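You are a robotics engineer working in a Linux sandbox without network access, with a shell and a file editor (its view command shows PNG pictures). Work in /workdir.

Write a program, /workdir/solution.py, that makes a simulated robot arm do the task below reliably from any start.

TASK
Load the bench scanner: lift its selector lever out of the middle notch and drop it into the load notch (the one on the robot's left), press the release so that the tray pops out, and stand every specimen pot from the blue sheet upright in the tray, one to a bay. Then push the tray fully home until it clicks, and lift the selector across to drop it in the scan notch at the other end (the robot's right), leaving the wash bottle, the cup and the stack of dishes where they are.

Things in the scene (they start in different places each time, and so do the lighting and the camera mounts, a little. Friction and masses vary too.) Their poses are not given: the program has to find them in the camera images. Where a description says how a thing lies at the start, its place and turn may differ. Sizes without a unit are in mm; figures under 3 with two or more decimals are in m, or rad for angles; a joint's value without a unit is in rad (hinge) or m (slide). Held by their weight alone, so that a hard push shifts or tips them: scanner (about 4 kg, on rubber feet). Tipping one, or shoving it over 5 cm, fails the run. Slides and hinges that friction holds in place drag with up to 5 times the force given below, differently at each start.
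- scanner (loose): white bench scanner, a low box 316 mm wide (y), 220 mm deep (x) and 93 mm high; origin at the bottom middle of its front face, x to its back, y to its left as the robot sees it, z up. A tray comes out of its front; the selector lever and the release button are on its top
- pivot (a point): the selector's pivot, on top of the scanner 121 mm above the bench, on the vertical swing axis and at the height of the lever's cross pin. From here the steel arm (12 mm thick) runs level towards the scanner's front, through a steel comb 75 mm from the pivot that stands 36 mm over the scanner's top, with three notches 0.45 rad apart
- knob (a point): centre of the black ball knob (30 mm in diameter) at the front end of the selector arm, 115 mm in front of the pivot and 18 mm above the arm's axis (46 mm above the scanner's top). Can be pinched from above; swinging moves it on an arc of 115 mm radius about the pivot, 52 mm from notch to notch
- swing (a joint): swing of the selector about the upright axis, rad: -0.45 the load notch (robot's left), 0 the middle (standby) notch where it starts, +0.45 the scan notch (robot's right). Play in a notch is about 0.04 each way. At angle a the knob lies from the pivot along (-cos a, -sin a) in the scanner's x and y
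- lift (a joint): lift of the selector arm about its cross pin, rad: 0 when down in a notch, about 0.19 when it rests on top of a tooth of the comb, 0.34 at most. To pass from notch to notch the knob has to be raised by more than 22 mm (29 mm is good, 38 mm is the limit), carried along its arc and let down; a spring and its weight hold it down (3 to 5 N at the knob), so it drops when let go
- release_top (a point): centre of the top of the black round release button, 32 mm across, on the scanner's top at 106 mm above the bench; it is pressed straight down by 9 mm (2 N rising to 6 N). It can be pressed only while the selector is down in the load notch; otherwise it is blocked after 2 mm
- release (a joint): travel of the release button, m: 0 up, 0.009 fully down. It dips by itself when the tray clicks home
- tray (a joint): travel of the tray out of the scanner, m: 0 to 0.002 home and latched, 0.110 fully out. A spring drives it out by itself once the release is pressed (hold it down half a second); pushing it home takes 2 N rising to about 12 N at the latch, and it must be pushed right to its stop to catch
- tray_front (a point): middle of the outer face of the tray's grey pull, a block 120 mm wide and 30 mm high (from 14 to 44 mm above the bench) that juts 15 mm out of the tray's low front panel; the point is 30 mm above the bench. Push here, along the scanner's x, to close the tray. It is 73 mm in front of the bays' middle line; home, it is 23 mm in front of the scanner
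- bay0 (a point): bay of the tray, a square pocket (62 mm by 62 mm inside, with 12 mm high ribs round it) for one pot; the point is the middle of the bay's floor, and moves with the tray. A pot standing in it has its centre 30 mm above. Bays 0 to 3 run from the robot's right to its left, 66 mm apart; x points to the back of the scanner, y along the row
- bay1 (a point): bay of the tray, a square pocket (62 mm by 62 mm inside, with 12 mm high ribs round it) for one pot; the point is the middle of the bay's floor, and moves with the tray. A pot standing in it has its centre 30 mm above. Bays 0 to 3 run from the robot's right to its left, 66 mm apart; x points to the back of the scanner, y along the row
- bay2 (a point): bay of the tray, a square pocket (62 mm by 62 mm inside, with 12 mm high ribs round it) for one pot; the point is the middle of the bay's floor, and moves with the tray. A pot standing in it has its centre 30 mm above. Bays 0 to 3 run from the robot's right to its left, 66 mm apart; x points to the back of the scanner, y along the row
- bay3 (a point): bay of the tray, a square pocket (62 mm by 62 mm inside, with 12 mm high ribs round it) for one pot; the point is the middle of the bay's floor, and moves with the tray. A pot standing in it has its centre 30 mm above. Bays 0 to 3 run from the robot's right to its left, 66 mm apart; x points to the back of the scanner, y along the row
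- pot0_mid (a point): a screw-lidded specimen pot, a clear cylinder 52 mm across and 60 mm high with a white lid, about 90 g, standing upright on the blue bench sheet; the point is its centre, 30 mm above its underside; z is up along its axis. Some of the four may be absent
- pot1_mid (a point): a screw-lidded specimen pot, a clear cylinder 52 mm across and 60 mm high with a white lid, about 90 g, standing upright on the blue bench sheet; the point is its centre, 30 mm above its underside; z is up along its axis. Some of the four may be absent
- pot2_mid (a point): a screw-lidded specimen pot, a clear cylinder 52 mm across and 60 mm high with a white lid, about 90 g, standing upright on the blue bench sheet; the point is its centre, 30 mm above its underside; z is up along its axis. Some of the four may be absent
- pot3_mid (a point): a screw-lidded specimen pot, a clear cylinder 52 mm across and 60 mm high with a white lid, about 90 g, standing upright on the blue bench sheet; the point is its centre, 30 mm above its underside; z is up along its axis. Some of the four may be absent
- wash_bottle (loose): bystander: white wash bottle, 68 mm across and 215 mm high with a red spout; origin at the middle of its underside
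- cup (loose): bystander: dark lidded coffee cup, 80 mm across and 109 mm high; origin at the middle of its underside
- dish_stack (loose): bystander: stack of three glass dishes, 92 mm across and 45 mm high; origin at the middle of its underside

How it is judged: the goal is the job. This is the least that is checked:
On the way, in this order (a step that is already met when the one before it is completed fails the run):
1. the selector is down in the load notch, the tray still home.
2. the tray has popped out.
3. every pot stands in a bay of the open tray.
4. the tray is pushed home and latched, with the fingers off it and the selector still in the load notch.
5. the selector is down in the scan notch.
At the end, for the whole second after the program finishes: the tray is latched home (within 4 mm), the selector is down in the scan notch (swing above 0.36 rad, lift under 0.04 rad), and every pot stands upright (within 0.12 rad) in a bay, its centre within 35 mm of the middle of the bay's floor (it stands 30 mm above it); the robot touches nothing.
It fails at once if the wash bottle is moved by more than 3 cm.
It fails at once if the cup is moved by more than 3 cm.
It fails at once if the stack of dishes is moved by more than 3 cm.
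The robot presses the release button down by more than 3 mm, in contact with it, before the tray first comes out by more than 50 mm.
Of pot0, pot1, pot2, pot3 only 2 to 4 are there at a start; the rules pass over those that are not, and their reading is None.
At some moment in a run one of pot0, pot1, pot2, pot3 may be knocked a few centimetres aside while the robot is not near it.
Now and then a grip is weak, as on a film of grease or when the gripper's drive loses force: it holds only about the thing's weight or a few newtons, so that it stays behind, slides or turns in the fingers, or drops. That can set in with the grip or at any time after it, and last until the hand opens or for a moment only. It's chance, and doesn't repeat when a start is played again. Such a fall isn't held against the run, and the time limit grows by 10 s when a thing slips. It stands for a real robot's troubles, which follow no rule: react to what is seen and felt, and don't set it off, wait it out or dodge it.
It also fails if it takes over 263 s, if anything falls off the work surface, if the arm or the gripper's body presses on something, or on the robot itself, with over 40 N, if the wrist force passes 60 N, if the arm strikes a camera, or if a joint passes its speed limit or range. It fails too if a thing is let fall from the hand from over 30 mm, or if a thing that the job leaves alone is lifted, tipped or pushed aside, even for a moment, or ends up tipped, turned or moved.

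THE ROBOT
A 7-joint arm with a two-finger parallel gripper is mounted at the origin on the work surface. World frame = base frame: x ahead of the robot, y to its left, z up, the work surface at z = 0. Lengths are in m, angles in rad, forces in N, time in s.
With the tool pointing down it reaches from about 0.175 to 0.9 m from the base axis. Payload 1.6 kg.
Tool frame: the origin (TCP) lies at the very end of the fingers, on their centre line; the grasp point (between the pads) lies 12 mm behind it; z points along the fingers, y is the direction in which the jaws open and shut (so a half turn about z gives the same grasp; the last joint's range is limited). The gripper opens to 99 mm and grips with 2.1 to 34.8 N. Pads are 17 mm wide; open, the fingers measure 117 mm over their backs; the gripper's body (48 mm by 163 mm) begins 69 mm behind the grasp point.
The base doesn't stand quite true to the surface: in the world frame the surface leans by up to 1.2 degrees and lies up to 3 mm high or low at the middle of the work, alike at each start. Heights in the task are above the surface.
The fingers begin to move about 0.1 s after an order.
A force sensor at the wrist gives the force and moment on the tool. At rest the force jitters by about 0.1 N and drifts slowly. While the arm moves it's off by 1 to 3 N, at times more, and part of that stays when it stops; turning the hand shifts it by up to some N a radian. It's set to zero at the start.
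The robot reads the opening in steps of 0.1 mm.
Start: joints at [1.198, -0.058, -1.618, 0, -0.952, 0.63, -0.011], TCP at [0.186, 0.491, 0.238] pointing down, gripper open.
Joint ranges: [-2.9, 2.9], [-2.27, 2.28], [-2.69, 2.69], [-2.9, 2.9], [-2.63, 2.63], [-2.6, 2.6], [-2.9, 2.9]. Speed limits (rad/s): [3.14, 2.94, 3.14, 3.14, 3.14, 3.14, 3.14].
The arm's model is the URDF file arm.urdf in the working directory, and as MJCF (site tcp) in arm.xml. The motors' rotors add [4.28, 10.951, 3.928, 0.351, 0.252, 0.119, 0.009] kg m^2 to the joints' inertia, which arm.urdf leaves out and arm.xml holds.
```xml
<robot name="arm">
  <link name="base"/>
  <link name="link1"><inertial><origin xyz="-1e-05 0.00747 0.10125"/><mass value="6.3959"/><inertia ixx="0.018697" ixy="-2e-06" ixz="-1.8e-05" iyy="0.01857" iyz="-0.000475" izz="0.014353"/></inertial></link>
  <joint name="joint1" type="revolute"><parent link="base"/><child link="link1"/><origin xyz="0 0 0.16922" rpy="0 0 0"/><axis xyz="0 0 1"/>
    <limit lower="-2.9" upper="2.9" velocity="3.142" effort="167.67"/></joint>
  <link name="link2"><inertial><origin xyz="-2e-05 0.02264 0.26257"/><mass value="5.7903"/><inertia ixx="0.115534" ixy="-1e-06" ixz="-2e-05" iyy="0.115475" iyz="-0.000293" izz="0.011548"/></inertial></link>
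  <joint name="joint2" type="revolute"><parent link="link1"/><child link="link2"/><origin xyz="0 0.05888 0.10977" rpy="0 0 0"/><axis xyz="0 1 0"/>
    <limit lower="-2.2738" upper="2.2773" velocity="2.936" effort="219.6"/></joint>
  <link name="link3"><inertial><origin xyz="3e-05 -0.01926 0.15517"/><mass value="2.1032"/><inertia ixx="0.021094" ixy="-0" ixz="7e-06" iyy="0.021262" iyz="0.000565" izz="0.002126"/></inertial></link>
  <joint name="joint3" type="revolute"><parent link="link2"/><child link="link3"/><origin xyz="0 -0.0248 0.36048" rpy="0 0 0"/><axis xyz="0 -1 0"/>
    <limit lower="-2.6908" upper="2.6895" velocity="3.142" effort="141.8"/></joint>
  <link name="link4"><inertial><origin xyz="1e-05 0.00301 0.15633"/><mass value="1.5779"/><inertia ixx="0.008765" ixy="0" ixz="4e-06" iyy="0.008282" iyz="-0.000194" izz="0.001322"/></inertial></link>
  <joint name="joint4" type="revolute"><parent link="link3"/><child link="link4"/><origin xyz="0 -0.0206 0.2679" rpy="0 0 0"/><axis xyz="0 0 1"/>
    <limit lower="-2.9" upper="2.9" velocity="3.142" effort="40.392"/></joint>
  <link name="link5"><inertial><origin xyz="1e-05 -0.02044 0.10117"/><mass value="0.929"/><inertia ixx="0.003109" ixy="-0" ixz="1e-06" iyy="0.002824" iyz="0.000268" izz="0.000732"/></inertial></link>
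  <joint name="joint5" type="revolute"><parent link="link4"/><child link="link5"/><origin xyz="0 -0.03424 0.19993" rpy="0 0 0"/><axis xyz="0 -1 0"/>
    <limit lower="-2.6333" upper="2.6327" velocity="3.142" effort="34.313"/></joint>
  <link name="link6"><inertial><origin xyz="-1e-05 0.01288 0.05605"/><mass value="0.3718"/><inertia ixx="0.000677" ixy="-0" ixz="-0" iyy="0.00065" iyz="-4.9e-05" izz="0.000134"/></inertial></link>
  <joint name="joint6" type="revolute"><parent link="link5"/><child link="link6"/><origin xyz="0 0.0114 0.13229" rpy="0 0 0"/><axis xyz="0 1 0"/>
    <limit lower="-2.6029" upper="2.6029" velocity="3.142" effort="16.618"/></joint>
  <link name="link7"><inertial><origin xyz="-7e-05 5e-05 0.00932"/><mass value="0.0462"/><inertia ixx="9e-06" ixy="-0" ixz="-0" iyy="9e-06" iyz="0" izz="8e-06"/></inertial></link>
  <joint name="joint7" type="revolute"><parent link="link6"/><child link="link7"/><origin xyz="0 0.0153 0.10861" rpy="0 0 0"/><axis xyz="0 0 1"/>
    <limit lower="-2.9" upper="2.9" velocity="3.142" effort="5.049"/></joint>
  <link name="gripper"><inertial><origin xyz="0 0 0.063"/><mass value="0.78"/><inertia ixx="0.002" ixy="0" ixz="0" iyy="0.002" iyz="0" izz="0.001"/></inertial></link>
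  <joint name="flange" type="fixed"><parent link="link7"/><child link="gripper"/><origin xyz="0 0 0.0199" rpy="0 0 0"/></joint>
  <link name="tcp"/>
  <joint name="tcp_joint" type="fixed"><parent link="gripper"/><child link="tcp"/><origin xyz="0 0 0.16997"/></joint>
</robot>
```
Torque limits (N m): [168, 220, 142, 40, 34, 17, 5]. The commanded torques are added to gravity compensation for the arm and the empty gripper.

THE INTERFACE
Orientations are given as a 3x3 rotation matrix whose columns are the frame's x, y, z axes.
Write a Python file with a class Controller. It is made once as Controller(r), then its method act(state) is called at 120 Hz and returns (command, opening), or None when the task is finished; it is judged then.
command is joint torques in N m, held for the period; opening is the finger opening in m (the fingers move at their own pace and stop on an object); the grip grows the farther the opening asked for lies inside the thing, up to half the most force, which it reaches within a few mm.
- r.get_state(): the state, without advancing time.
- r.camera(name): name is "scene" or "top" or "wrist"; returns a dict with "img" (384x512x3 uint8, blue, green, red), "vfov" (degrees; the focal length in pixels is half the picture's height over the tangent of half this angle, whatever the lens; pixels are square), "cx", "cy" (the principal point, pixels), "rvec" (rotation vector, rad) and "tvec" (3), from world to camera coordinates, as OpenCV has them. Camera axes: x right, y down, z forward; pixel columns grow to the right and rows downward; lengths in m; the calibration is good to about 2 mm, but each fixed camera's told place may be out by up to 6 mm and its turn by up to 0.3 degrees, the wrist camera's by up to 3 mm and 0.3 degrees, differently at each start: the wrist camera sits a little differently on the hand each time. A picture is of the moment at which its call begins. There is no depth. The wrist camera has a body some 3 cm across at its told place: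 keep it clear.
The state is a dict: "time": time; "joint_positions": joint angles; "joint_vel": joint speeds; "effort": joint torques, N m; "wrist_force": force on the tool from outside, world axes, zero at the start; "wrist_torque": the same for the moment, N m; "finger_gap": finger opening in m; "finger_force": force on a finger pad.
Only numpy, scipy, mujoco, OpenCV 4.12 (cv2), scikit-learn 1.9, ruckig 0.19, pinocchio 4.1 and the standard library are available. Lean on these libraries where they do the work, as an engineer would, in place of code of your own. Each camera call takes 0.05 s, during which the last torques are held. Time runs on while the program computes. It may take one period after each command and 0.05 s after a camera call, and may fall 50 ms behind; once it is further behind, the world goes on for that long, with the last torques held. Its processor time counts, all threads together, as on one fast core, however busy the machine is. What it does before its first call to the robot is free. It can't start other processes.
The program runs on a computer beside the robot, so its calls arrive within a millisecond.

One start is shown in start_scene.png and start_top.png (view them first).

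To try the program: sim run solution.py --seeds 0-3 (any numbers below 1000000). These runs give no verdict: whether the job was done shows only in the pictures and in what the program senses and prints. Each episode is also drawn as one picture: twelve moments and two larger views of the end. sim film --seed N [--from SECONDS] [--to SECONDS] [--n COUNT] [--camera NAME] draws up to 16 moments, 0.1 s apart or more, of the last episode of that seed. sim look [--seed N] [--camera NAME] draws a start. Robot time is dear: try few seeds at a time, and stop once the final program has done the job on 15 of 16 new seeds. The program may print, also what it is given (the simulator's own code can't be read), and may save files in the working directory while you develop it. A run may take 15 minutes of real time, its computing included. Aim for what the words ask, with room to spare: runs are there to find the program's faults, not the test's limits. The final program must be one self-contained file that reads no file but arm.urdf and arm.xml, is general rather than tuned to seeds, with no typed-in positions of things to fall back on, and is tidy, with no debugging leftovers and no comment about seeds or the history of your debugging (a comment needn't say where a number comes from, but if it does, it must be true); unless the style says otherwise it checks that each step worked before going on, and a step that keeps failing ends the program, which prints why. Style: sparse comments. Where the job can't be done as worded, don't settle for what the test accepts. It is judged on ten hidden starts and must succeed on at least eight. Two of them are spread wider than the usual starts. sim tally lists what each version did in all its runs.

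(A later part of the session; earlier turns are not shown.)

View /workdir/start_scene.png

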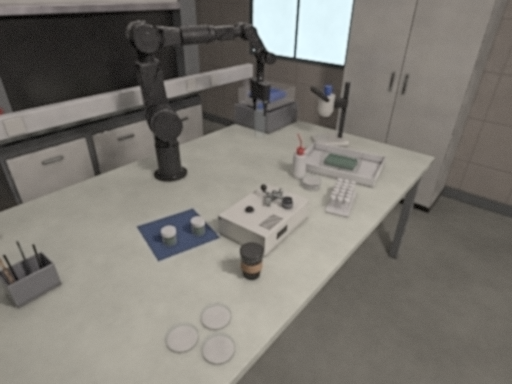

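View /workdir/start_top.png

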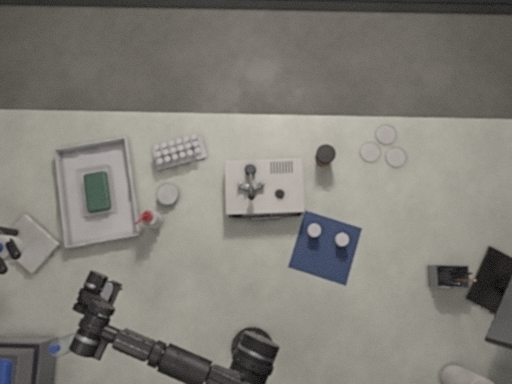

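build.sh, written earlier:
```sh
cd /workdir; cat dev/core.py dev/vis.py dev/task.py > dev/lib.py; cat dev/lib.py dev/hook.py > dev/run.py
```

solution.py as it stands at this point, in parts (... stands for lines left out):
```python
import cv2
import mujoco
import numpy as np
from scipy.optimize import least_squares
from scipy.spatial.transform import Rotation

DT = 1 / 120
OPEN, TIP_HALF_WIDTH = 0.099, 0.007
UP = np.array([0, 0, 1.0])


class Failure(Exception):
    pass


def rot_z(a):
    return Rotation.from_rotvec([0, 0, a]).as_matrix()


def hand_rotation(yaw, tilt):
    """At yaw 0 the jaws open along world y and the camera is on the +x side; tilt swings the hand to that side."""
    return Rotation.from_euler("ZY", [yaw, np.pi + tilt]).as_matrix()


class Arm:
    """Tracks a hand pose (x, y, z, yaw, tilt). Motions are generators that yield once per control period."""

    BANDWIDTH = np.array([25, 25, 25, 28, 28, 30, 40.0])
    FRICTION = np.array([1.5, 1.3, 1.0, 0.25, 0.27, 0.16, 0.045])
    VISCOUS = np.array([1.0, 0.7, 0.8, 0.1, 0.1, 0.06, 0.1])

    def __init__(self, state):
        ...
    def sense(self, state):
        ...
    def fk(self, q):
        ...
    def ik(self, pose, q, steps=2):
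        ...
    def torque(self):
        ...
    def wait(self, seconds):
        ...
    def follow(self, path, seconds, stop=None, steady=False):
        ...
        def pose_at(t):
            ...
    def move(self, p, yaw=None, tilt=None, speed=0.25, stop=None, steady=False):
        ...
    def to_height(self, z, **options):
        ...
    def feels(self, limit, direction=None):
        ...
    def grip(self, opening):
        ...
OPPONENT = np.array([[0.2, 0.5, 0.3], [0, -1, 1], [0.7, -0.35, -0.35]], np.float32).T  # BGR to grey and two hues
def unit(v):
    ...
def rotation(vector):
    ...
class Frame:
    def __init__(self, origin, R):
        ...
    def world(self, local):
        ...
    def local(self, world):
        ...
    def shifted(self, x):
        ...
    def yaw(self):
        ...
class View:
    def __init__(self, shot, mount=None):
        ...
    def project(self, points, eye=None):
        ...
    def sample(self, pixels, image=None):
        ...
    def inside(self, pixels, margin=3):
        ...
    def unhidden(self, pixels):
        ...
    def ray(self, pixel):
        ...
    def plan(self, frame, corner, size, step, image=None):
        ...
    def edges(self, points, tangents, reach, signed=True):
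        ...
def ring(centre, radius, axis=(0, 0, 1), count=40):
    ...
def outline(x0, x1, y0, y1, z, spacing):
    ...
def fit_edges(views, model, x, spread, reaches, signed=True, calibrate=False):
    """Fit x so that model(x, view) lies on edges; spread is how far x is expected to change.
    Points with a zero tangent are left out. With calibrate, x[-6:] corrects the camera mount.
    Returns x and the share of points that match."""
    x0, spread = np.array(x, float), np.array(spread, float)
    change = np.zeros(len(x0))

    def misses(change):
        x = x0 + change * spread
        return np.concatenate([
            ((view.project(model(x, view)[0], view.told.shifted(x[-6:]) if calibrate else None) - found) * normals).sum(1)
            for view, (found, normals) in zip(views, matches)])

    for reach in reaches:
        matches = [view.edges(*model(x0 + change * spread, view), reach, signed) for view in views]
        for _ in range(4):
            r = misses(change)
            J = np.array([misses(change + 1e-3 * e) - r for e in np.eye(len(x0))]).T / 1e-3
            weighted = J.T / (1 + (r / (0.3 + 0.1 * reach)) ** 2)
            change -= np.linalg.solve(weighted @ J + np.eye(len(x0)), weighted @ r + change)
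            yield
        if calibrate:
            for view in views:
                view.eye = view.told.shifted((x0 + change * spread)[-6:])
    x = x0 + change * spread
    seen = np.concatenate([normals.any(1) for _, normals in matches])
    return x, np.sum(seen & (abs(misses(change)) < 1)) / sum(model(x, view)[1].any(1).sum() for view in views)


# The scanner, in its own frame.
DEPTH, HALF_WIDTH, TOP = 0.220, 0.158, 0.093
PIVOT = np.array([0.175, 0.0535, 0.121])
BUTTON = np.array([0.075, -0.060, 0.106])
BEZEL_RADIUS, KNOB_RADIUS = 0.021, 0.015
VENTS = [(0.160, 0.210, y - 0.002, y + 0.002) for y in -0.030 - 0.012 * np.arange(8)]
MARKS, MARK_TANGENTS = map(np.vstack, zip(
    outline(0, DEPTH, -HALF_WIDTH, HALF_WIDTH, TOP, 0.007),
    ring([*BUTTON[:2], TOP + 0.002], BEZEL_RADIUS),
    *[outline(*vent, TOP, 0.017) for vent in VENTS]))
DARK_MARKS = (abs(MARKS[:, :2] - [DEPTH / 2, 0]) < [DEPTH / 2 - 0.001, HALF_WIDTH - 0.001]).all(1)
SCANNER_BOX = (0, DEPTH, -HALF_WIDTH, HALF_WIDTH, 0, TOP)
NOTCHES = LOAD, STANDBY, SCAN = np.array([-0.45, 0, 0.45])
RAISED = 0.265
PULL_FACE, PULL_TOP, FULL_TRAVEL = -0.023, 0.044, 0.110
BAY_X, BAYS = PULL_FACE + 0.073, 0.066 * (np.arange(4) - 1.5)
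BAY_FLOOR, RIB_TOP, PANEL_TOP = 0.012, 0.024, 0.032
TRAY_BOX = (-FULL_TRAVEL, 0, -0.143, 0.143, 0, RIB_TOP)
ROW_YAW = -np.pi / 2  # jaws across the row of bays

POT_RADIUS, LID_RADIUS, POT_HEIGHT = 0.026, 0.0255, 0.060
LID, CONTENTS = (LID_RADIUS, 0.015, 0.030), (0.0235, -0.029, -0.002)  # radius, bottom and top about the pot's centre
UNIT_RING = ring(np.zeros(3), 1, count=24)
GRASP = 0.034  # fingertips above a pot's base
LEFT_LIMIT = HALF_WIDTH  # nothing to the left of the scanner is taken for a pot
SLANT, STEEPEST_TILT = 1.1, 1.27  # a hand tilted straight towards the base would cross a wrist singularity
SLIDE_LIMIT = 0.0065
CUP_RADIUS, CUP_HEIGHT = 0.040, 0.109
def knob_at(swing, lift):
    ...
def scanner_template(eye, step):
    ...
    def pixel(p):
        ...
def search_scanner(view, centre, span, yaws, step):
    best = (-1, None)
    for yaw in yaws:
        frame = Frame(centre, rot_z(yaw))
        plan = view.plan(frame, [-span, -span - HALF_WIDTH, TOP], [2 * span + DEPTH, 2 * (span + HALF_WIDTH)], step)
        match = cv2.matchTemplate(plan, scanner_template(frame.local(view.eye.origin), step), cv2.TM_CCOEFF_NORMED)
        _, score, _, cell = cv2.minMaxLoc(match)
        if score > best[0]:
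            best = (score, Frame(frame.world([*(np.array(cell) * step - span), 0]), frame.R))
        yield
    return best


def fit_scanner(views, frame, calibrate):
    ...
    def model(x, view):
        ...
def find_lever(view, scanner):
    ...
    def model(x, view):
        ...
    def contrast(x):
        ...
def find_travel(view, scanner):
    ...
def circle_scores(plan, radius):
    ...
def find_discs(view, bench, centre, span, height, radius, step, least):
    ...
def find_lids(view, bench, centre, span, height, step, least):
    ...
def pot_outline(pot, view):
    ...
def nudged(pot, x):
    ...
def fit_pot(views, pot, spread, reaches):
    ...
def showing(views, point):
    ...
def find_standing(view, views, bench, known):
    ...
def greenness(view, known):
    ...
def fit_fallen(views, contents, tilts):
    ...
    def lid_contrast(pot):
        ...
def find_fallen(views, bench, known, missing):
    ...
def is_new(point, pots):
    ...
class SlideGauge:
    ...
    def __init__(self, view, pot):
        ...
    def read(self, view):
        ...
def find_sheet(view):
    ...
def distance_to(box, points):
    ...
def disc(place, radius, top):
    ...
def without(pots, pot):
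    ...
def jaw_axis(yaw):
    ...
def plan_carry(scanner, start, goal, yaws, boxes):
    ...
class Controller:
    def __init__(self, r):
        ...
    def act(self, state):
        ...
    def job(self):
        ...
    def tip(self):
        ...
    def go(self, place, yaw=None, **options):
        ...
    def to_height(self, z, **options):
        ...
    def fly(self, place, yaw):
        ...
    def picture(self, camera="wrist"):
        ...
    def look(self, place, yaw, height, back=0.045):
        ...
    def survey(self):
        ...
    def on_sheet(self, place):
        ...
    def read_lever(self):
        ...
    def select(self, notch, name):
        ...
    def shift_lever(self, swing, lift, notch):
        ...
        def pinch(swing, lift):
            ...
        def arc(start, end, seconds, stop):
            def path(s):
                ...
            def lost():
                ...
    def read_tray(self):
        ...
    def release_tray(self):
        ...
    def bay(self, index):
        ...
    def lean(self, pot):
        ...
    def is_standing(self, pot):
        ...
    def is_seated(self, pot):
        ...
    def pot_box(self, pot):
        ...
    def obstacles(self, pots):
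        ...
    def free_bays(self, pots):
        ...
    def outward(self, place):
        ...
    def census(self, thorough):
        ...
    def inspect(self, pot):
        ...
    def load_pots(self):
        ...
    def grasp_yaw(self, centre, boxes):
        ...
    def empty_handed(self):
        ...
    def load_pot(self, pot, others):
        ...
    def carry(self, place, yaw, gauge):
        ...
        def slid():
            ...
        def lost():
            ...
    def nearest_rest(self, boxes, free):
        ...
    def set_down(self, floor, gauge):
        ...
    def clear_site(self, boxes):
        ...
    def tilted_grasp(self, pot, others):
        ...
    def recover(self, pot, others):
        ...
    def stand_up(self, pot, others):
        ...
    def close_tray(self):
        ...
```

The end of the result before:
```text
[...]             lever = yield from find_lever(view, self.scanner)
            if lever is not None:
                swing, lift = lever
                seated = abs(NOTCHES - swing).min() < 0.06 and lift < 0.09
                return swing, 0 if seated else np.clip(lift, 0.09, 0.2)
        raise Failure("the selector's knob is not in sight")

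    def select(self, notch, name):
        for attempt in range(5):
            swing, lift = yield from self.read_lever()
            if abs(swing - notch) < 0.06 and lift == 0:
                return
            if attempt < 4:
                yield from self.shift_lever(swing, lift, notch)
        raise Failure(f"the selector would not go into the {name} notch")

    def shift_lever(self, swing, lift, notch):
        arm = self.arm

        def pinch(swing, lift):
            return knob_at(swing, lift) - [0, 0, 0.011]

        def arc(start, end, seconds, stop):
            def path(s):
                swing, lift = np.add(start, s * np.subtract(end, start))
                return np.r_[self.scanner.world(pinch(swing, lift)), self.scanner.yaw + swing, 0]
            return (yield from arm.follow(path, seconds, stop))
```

```bash
cd /workdir && python - <<'E'
s=open('dev/core.py').read()
s='''"""Loads the bench scanner: selector to load, release the tray, pots into bays, tray home, selector to scan.

Motions and long computations are generators that yield once per control period, so the arm is always servoed.
"""
'''+s.replace("from scipy.optimize import least_squares\n","").replace('''def rot_z(a):
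    return Rotation.from_rotvec([0, 0, a]).as_matrix()


''','').replace("(x, y, z, yaw, tilt). Motions are generators that yield once per control period.","(x, y, z, yaw, tilt) with computed torques.")
s=s.replace("UP = np.array([0, 0, 1.0])\n","UP = np.array([0, 0, 1.0])\nOPPONENT = np.array([[0.2, 0.5, 0.3], [0, -1, 1], [0.7, -0.35, -0.35]], np.float32).T  # BGR to grey and two hues\n")
open('dev/core.py','w').write(s)
s=open('dev/vis.py').read()
import re
s=re.sub(r"\nOPPONENT = .*\n\n","",s,1)
s=s.replace("rot_z(yaw)","rotation(yaw * UP)").replace("NOTCHES = LOAD, STANDBY, SCAN = np.array([-0.45, 0, 0.45])\nRAISED = 0.265","LOAD, SCAN = -0.45, 0.45\nNOTCHES = np.array([LOAD, 0, SCAN])\nRAISED = 0.265  # the lift that raises the knob 29 mm")
s=s.replace("# The scanner, in its own frame.","# The scanner's shape, in its own frame.").replace("Returns x and the share of points that match.","Takes one reweighted Gauss-Newton step per control period. Returns x and the share of points that match.")
open('dev/vis.py','w').write(s.rstrip("\n")+"\n\n\n")
E
cat > dev/final.sh <<'E'
cd /workdir; sh dev/build.sh; grep -vE "(^|[ :])log\(|#dev" dev/lib.py | cat -s | python -c "
import sys,re
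s=sys.stdin.read(); s=re.sub(r'\n+(\n(?:def |class |# The scanner))',r'\n\n\1',s); open('solution.py','w').write(s)"
E
sh dev/final.sh; python -m py_compile solution.py; diff <(grep -v '^$' dev/lib.py) <(grep -v '^$' solution.py) | grep '^[<>]' | cut -c1-70; sed -n '/def shift_lever/,$p' solution.py; awk 'length>125' solution.py
```

```bash
cd /workdir; sim run solution.py --seeds 100-103
```

```text
<     log('   tray scores', scores[:2].max() / scores.max(), scores[:2
<             if share > .36: log('  standing', bench.local(pot.origin
<         log('  fallen', strength, bench.local(contents), bench.local
<         log('scanner', score, share, self.scanner.origin, self.scann
<         log('pots', self.count, self.sheet, len(lids), 'cups', self.
<             log('refit', share, self.scanner.local(frame.origin), fr
<             log('lever', lever)
<             log('pinch', gap, arm.state['finger_force'])
<             log('carried', failed, arm.gap, arm.force)
<         log('travel', travel)
<             log('pressed', self.tip, arm.force)
<         log('inspect', self.scanner.local(pot.origin), pot.R[:, 2] @
<             log('census', len(pots), len(standing))
<         log('near', self.scanner.local(pot.origin), self.scanner.loc
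<         log('grip', arm.gap, arm.state['finger_force'])
<         log('plan', yaw, corner, height, gauge.zero)
<                 log('rest', self.tip, goal)
<             SL.append(round(slide * 1000))  #dev
<             SL = []  #dev
<             log('carry', stopped, SL, arm.gap, arm.state['finger_for
<             log('down', early)
<         log('room', room.max())
<         log('taken', self.tip - tips, arm.gap, yaw, lean)
<             log('stood', site, self.tip, arm.gap)
<             rest = arm.force.copy()  #dev
<             log('pushed', self.tip, (arm.force - rest) @ self.scanne
<             log('back', self.tip, arm.force - rest)
    def shift_lever(self, swing, lift, notch):
        arm = self.arm

        def pinch(swing, lift):
            return knob_at(swing, lift) - [0, 0, 0.011]

        def arc(start, end, seconds, stop):
            def path(s):
                swing, lift = np.add(start, s * np.subtract(end, start))
                return np.r_[self.scanner.world(pinch(swing, lift)), self.scanner.yaw + swing, 0]
            return (yield from arm.follow(path, seconds, stop))

        arm.opening = 0.06
        yield from self.go(pinch(swing, lift) + [0, 0, 0.04], swing)
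        if not (yield from self.go(pinch(swing, lift), stop=arm.feels(8))):
            yield from arm.grip(0.018)
            gap, strained = arm.gap, arm.feels(16)

            def lost():
                return arm.gap < max(gap - 0.002, 0.024) or strained()

            failed = ((yield from arc((swing, lift), (swing, RAISED), 0.8, lost))
                      or (yield from arc((swing, RAISED), (notch, RAISED), 0.7 + 1.3 * abs(notch - swing), lost)))
            if not failed:
                yield from arc((notch, RAISED), (notch, 0.01), 0.9, arm.feels(10, UP))
            else:
                print("The knob slipped or caught; trying again.")
                if arm.gap > 0.024:
                    yield from self.to_height(pinch(0, 0)[2], speed=0.03, steady=True, stop=arm.feels(6, UP))
        yield from arm.grip(0.06)

    def read_tray(self):
        self.arm.opening = OPEN
        view = yield from self.look([-0.06, 0, 0], 0, 0.21, 0.035)
        travel = find_travel(view, self.scanner)
        return travel

    def release_tray(self):
        arm = self.arm
        for force in (11, 14, 17):
            yield from self.fly(BUTTON + [0, 0, 0.08], 0)
            yield from arm.grip(0)
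            yield from self.go(BUTTON + [0, 0, 0.008])
            yield from arm.wait(0.1)
            yield from self.go(BUTTON - [0, 0, 0.018], speed=0.012, steady=True, stop=arm.feels(force, UP))
            yield from arm.wait(1.0)
            yield from self.to_height(0.185)
            travel = yield from self.read_tray()
            if travel > 0.097:
                self.travel = travel
                return
            yield from self.select(LOAD, "load")
        raise Failure("the tray would not come out")

    def bay(self, index):
        return np.array([BAY_X - self.travel, BAYS[index], BAY_FLOOR])

    def lean(self, pot):
        return np.arccos(np.clip(pot.R[:, 2] @ self.scanner.R[:, 2], -1, 1))

    def is_standing(self, pot):
        return self.lean(pot) < 0.25 and self.scanner.local(pot.origin)[2] < POT_HEIGHT / 2 + 0.006

    def is_seated(self, pot):
        """A pot caught on a rib both leans and has its lid some 4 mm high."""
        lid = self.scanner.local(pot.world(UP * POT_HEIGHT / 2))
        rise, lean = abs(lid[2] - BAY_FLOOR - POT_HEIGHT), self.lean(pot)
        in_bay = any(abs(lid - self.bay(i))[:2].max() < 0.009 for i in range(len(BAYS)))
        return in_bay and (lean < 0.1 and rise < 0.005 or lean < 0.2 and rise < 0.002)

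    def pot_box(self, pot):
        centre, extra = self.scanner.local(pot.origin), 0.01 * (self.lean(pot) > 0.25)
        return disc(centre, POT_RADIUS + extra, centre[2] + POT_HEIGHT / 2 + extra / 2)

    def obstacles(self, pots):
        t = self.travel
        boxes = [SCANNER_BOX, (-t, *TRAY_BOX[1:]), (-t - 0.008, -t, *TRAY_BOX[2:5], PANEL_TOP),
                 (PULL_FACE - t, -t, -0.06, 0.06, 0, PULL_TOP), *self.cups]
        return boxes + [self.pot_box(pot) for pot in pots]

    def free_bays(self, pots):
        return [i for i in range(len(BAYS))
                if all(distance_to(self.pot_box(pot), self.bay(i)) > POT_RADIUS + 0.002 for pot in pots)]

    def outward(self, place):
        """The yaw that points from the robot's base to the place."""
        x, y, _ = self.scanner.world(place).T
        return np.arctan2(y, x) - self.scanner.yaw

    def census(self, thorough):
        """Find every pot: look over the tray, then the sheet, then round about, until none is missing."""
        x, y = self.sheet[:2]
        tours = ([(-0.05, 0.06), (-0.09, -0.07), *self.last_site,
                  (x - 0.05, y + 0.05), (x + 0.01, y - 0.03), (x + 0.07, y + 0.02)],
                 [(x + 0.12, y - 0.08), (x - 0.02, y - 0.16), (x - 0.13, y - 0.08), (x - 0.15, y + 0.06),
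                  (-0.22, -0.12), (-0.27, -0.02), (-0.18, 0.08)])
        self.arm.opening = OPEN
        views, pots, read = [], [], 0
        for tour in tours:
            for place in tour:
                if not 0.28 < np.linalg.norm(self.scanner.world([*place, 0])) < 0.85:
                    continue
                views.append((yield from self.look(place, 0, 0.26)))
                while len(views) > 1 and read < len(views):
                    pots += yield from find_standing(views[read], views, self.scanner, pots)
                    read += 1
                if len(pots) >= self.count and not thorough:
                    return pots
            if len(pots) < self.count:
                pots += yield from find_fallen(views, self.scanner, pots, self.count - len(pots))
            if len(pots) >= self.count:
                break
        return pots

    def inspect(self, pot):
        """The pot's pose from two close pictures, or None if it is not there."""
        x, y, _ = self.scanner.local(pot.origin)
        y = min(y, 0.02)
        views = []
        for place in ((x + 0.01, y + 0.05), (x - 0.02, y - 0.04)):
            views.append((yield from self.look(place, 0, 0.19)))
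        fits = []
        for tip in ([0, 0], [0.22, 0], [-0.22, 0], [0, 0.22], [0, -0.22]):
            fits.append((yield from fit_pot(views, nudged(pot, np.r_[0, 0, 0, tip]), [0.004] * 3 + [0.15] * 2, [5, 4, 3, 2])))
        if max(share for _, share in fits) < 0.5:
            contents = pot.world(UP * (CONTENTS[1] + CONTENTS[2]) / 2)
            fits.append((yield from fit_fallen(views, contents, (0.6, 1.1, 1.57))))
        pot, share = max(fits, key=lambda fit: fit[1] + 0.03 * self.is_seated(fit[0]))
        return pot if share > 0.27 else None

    def load_pots(self):
        misses = 0
        for turn in range(self.count + 8):
            pots = yield from self.census(thorough=turn == 0)
            standing = [pot for pot in pots if self.is_standing(pot)]
            if turn == 0:
                self.count = max(self.count, sum(self.on_sheet(self.scanner.local(pot.origin)) for pot in standing))
                if not 1 <= self.count <= len(BAYS):
                    raise Failure(f"{self.count} pots are seen on the sheet")
            suspects = sorted((pot for pot in pots if pot not in standing), key=self.is_seated)
            can_load = standing and self.free_bays(pots)
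            if can_load:
                suspects = [pot for pot in suspects
                            if not self.is_seated(pot) and distance_to(TRAY_BOX, self.scanner.local(pot.origin)) < 0.01]
            seated = 0
            for pot in suspects:
                close = yield from self.inspect(pot)
                if close and not self.is_seated(close):
                    print("A pot is leaning or has fallen; standing it up.")
                    yield from self.recover(close, without(pots, pot))
                    break
                seated += close is not None
            else:
                if can_load:
                    pot = min(standing, key=lambda pot: np.linalg.norm(self.scanner.local(pot.origin) - self.bay(0)))
                    yield from self.load_pot(pot, without(pots, pot))
                elif seated >= self.count and not standing:
                    return
                elif (misses := misses + 1) == 2:
                    raise Failure(f"only {seated} of {self.count} pots are in bays and no other can be picked up")
        raise Failure("the pots would not all go into bays")

    def grasp_yaw(self, centre, boxes):
        """The turn of the hand that leaves most room round the fingers and the hand's body."""
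        yaws = ROW_YAW + np.arange(-1.5, 2.0, 0.1)
        yaws = yaws[abs(self.outward(centre) - yaws) < 2.6]
        tips = centre[2] - POT_HEIGHT / 2 + GRASP
        room = np.full(len(yaws), 0.015)
        for box in boxes:
            for offsets, radius, low in (([-0.041, 0.041], 0.01, tips), (np.linspace(-0.07, 0.07, 9), 0.028, tips + 0.075)):
                if box[5] > low - 0.006:
                    points = centre[:2] + np.reshape(offsets, (-1, 1, 1)) * jaw_axis(yaws)
                    room = np.minimum(room, distance_to(box, points).min(0) - radius)
        return yaws[np.argmax(room - 0.002 * abs(yaws - ROW_YAW))]

    def empty_handed(self):
        return self.arm.gap < 2 * POT_RADIUS - 0.005

    def load_pot(self, pot, others):
        arm, boxes = self.arm, self.obstacles(others)
        centre = np.r_[self.scanner.local(pot.origin)[:2], POT_HEIGHT / 2]
        yaw = self.grasp_yaw(centre, boxes)
        arm.opening = 0.076
        yield from self.fly(centre + 0.06 * UP, yaw)
        view = yield from self.picture()
        pot = Frame(self.scanner.world(centre), self.scanner.R)
        pot, share = yield from fit_pot([view], pot, [0.003, 0.003, 0.0002, 0.002, 0.002], [7, 4, 3, 2])
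        if share < 0.28:
            print("A pot is not where it was; looking again.")
            return
        start = self.scanner.local(pot.origin)[:2]
        yield from self.go([*start, POT_HEIGHT + 0.01])
        if (yield from self.go([*start, GRASP], speed=0.04, stop=arm.feels(6))):
            print("The fingers met something beside a pot; looking again.")
            return
        yield from arm.grip(0.04)
        gauge = SlideGauge((yield from self.picture()), pot)

        free = self.free_bays(others)
        goal = self.bay(max([i for i in free if i < self.count], default=free[0]))
        corner, height = yield from plan_carry(self.scanner, start, goal[:2], (yaw, ROW_YAW), boxes)
        for place, turn in ((start, yaw), (corner, ROW_YAW), (goal[:2], ROW_YAW)):
            if not (yield from self.carry([*place, height + GRASP], turn, gauge)):
                print("A pot slipped in the fingers.")
                if self.empty_handed():
                    return
                goal = self.nearest_rest(boxes, free)
                yield from self.go([*goal[:2], self.tip[2]], speed=0.025, stop=arm.feels(7))
                break
        yield from self.set_down(goal[2], gauge)

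    def carry(self, place, yaw, gauge):
        """Move the held pot, watching it. Returns False if it slipped or caught on something."""
        arm, due = self.arm, 0

        def slid():
            nonlocal due
            if arm.time < due:
                return False
            due = arm.time + 0.22
            slide = gauge.read(View(self.robot.camera("wrist"), self.mount))
            return slide > SLIDE_LIMIT

        def lost():
            return self.empty_handed() or arm.jolt > 7

        for _ in range(4):
            stopped = yield from self.go(place, yaw, speed=0.08, stop=lambda: lost() or slid())
            if not stopped:
                return True
            if lost() or gauge.read((yield from self.picture())) > SLIDE_LIMIT:
                break
        return False

    def nearest_rest(self, boxes, free):
        """The closest place where a held pot can stand: a free bay, or clear bench."""
        here = self.tip * [1, 1, 0]
        grid = here + np.mgrid[-0.15:0.151:0.005, -0.15:0.151:0.005, 0:1].reshape(3, -1).T
        clear = np.all([distance_to(box, grid) > POT_RADIUS + 0.004 for box in boxes], axis=0)
        places = np.vstack([grid[clear], *map(self.bay, free)])
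        return places[np.argmin(np.linalg.norm((places - here)[:, :2], axis=1) - places[:, 2])]

    def set_down(self, floor, gauge):
        """Lower the pot until it is felt to stand; if it lands on a rib instead, try a little to each side."""
        arm, middle = self.arm, self.tip[:2]
        for step in ([0, 0.003], [0, -0.003], [0.003, 0], [-0.003, 0], None):
            touched = arm.feels(3, UP)
            yield from self.to_height(floor + GRASP - 0.006, speed=0.02, steady=True, stop=touched)
            early = self.tip[2] - floor - GRASP
            if step is None or early < 0.008 or early - gauge.read((yield from self.picture())) < 0.007:
                break
            yield from self.go(self.tip + 0.004 * UP)
            yield from self.go([*(middle + step), self.tip[2]])
        yield from arm.grip(0.068)

    def clear_site(self, boxes):
        """A place on or near the sheet with room for a pot and for a hand lying almost flat beside it."""
        places = self.sheet * [1, 1, 0] + np.mgrid[-0.24:0.121:0.02, -0.18:0.181:0.02, 0:1].reshape(3, -1).T
        places = places[abs(np.linalg.norm(self.scanner.world(places), axis=1) - 0.54) < 0.16]
        yaws = self.outward(places) + SLANT
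        hand = places[:, :2] - np.linspace(0.08, 0.36, 8)[:, None, None] * np.c_[np.cos(yaws), np.sin(yaws)]
        room = np.min([np.minimum(distance_to(box, places) - 0.06, distance_to(box, hand).min(0) - 0.09)
                       for box in boxes], axis=0)
        return places[np.argmax(20 * room.clip(max=0.015) - np.linalg.norm(places - self.sheet, axis=1))]

    def tilted_grasp(self, pot, others):
        """How to take a pot in any pose: (fingertips, direction back along the hand, yaw, tilt, the pot's lean)."""
        centre, axis = self.scanner.local(pot.origin), pot.R[:, 2] @ self.scanner.R
        if self.lean(pot) < 0.6:
            yaw = self.grasp_yaw(centre, self.obstacles(others))
            lean = np.arctan2(axis[0] * np.cos(yaw) + axis[1] * np.sin(yaw), axis[2])
        else:
            turn = np.arctan2(axis[1], axis[0]) - self.outward(centre)
            yaw = self.outward(centre) + np.clip((turn + np.pi) % (2 * np.pi) - np.pi, -2.7, 2.7)
            lean = self.lean(pot)
        tilt = np.clip(lean, -0.25, 0.25)
        back = -hand_rotation(yaw, tilt)[:, 2]
        return centre + (0.003 + 0.012 * np.cos(lean - tilt)) * axis - 0.011 * back, back, yaw, tilt, lean

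    def recover(self, pot, others):
        """Stand a leaning or lying pot on the bench, having first moved any pot that is in the fingers' way."""
        tips, back, yaw, _, _ = self.tilted_grasp(pot, others)
        fingers = np.array([(tips + up * back)[:2] + side * jaw_axis(yaw) for up in (0, 0.03) for side in (-0.04, 0.04)])
        for other in others:
            if self.lean(other) < 0.6 and distance_to(self.pot_box(other), fingers).min() < 0.007:
                others = without(others, other)
                others.append((yield from self.stand_up(other, others + [pot])))
        yield from self.stand_up(pot, others)

    def stand_up(self, pot, others):
        """Take the pot, turn it upright about the jaws' axis and stand it on the bench. Returns its intended frame."""
        arm = self.arm
        tips, back, yaw, tilt, lean = self.tilted_grasp(pot, others)
        site = self.clear_site(self.obstacles(others))
        self.last_site = [site[:2]]
        arm.opening = 0.074
        yield from self.fly(tips + 0.11 * back, yaw)
        yield from self.go(tips + 0.05 * back, tilt=tilt)
        yield from self.go(tips, speed=0.04, stop=arm.feels(7))
        yield from arm.grip(0.04)
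        yield from self.to_height(0.15, speed=0.08)
        if not self.empty_handed():
            yield from self.go([*site[:2], 0.15], self.outward(site) + SLANT, speed=0.12)
            yield from self.to_height(0.09, tilt=max(tilt - lean, -STEEPEST_TILT))
            yield from self.to_height(0.06, stop=arm.feels(7, UP))
            yield from arm.wait(0.2)
            yield from self.to_height(0.022, speed=0.02, steady=True, stop=arm.feels(3, UP))
            yield from arm.grip(0.08)
            yield from self.to_height(0.15)
        yield from self.to_height(0.19, tilt=0)
        return Frame(self.scanner.world(site + UP * POT_HEIGHT / 2), self.scanner.R)

    def close_tray(self):
        arm, inward = self.arm, self.scanner.R[:, 0]
        home, level = PULL_FACE - TIP_HALF_WIDTH, 0.022
        for force in (18, 22, 26):
            yield from self.fly([home - FULL_TRAVEL - 0.014, 0, 0.125], 0)
            yield from arm.grip(0)
            yield from self.to_height(level, speed=0.08, stop=arm.feels(8))
            yield from arm.wait(0.1)
            pushed, resisted = arm.feels(force, -inward), arm.feels(3.5, -inward)
            if not (yield from self.go([home - 0.008, 0, level], speed=0.04, stop=pushed)):
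                yield from self.go([home + 0.022, 0, level], speed=0.012, steady=True, stop=pushed)
            yield from arm.wait(0.3)
            yield from self.go([min(self.tip[0], home) - 0.015, 0, level], speed=0.03)
            yield from arm.wait(0.3)
            latched = self.tip[0] > home - 0.02 and not resisted()
            if not latched:
                yield from self.go([home - FULL_TRAVEL - 0.014, 0, level], speed=0.04)
            yield from self.to_height(0.185)
            travel = yield from self.read_tray()
            if latched and travel == 0:
                return
            print("The tray did not latch.")
            if travel < 0.097:
                yield from self.release_tray()
            yield from self.load_pots()
        raise Failure("the tray would not latch")
            fits.append((yield from fit_pot(views, nudged(pot, np.r_[0, 0, 0, tip]), [0.004] * 3 + [0.15] * 2, [5, 4, 3, 2])))
<stdin>:15: DeprecationWarning: 'count' is passed as positional argument
```

```text
seed 100: ran (113.51 s)
  peaks (forces smoothed over 0.04 s; joint_speed as a share of its limit): {'wrist_N': 21.24, 'joint_speed': 0.58}
  printed:
    Done at 112 s: 3 pots loaded, tray latched, selector in the scan notch.
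seed 101: ran (135.3 s)
  peaks (forces smoothed over 0.04 s; joint_speed as a share of its limit): {'wrist_N': 20.26, 'joint_speed': 0.58}
  printed:
    Done at 134 s: 4 pots loaded, tray latched, selector in the scan notch.
seed 102: ran (32.62 s)
  peaks (forces smoothed over 0.04 s; joint_speed as a share of its limit): {'wrist_N': 14.95, 'joint_speed': 0.58}
  printed:
    Stopped at 31 s: 0 pots are seen on the sheet.
seed 103: ran (93.47 s)
  peaks (forces smoothed over 0.04 s; joint_speed as a share of its limit): {'wrist_N': 25.86, 'joint_speed': 0.59}
  printed:
    Done at 92 s: 2 pots loaded, tray latched, selector in the scan notch.
seed 100 drawn, picture: /workdir/pics/film_23_100.png
seed 101 drawn, picture: /workdir/pics/film_23_101.png
seed 102 drawn, picture: /workdir/pics/film_23_102.png
seed 103 drawn, picture: /workdir/pics/film_23_103.png
4 run
```

View /workdir/pics/film_23_102.png

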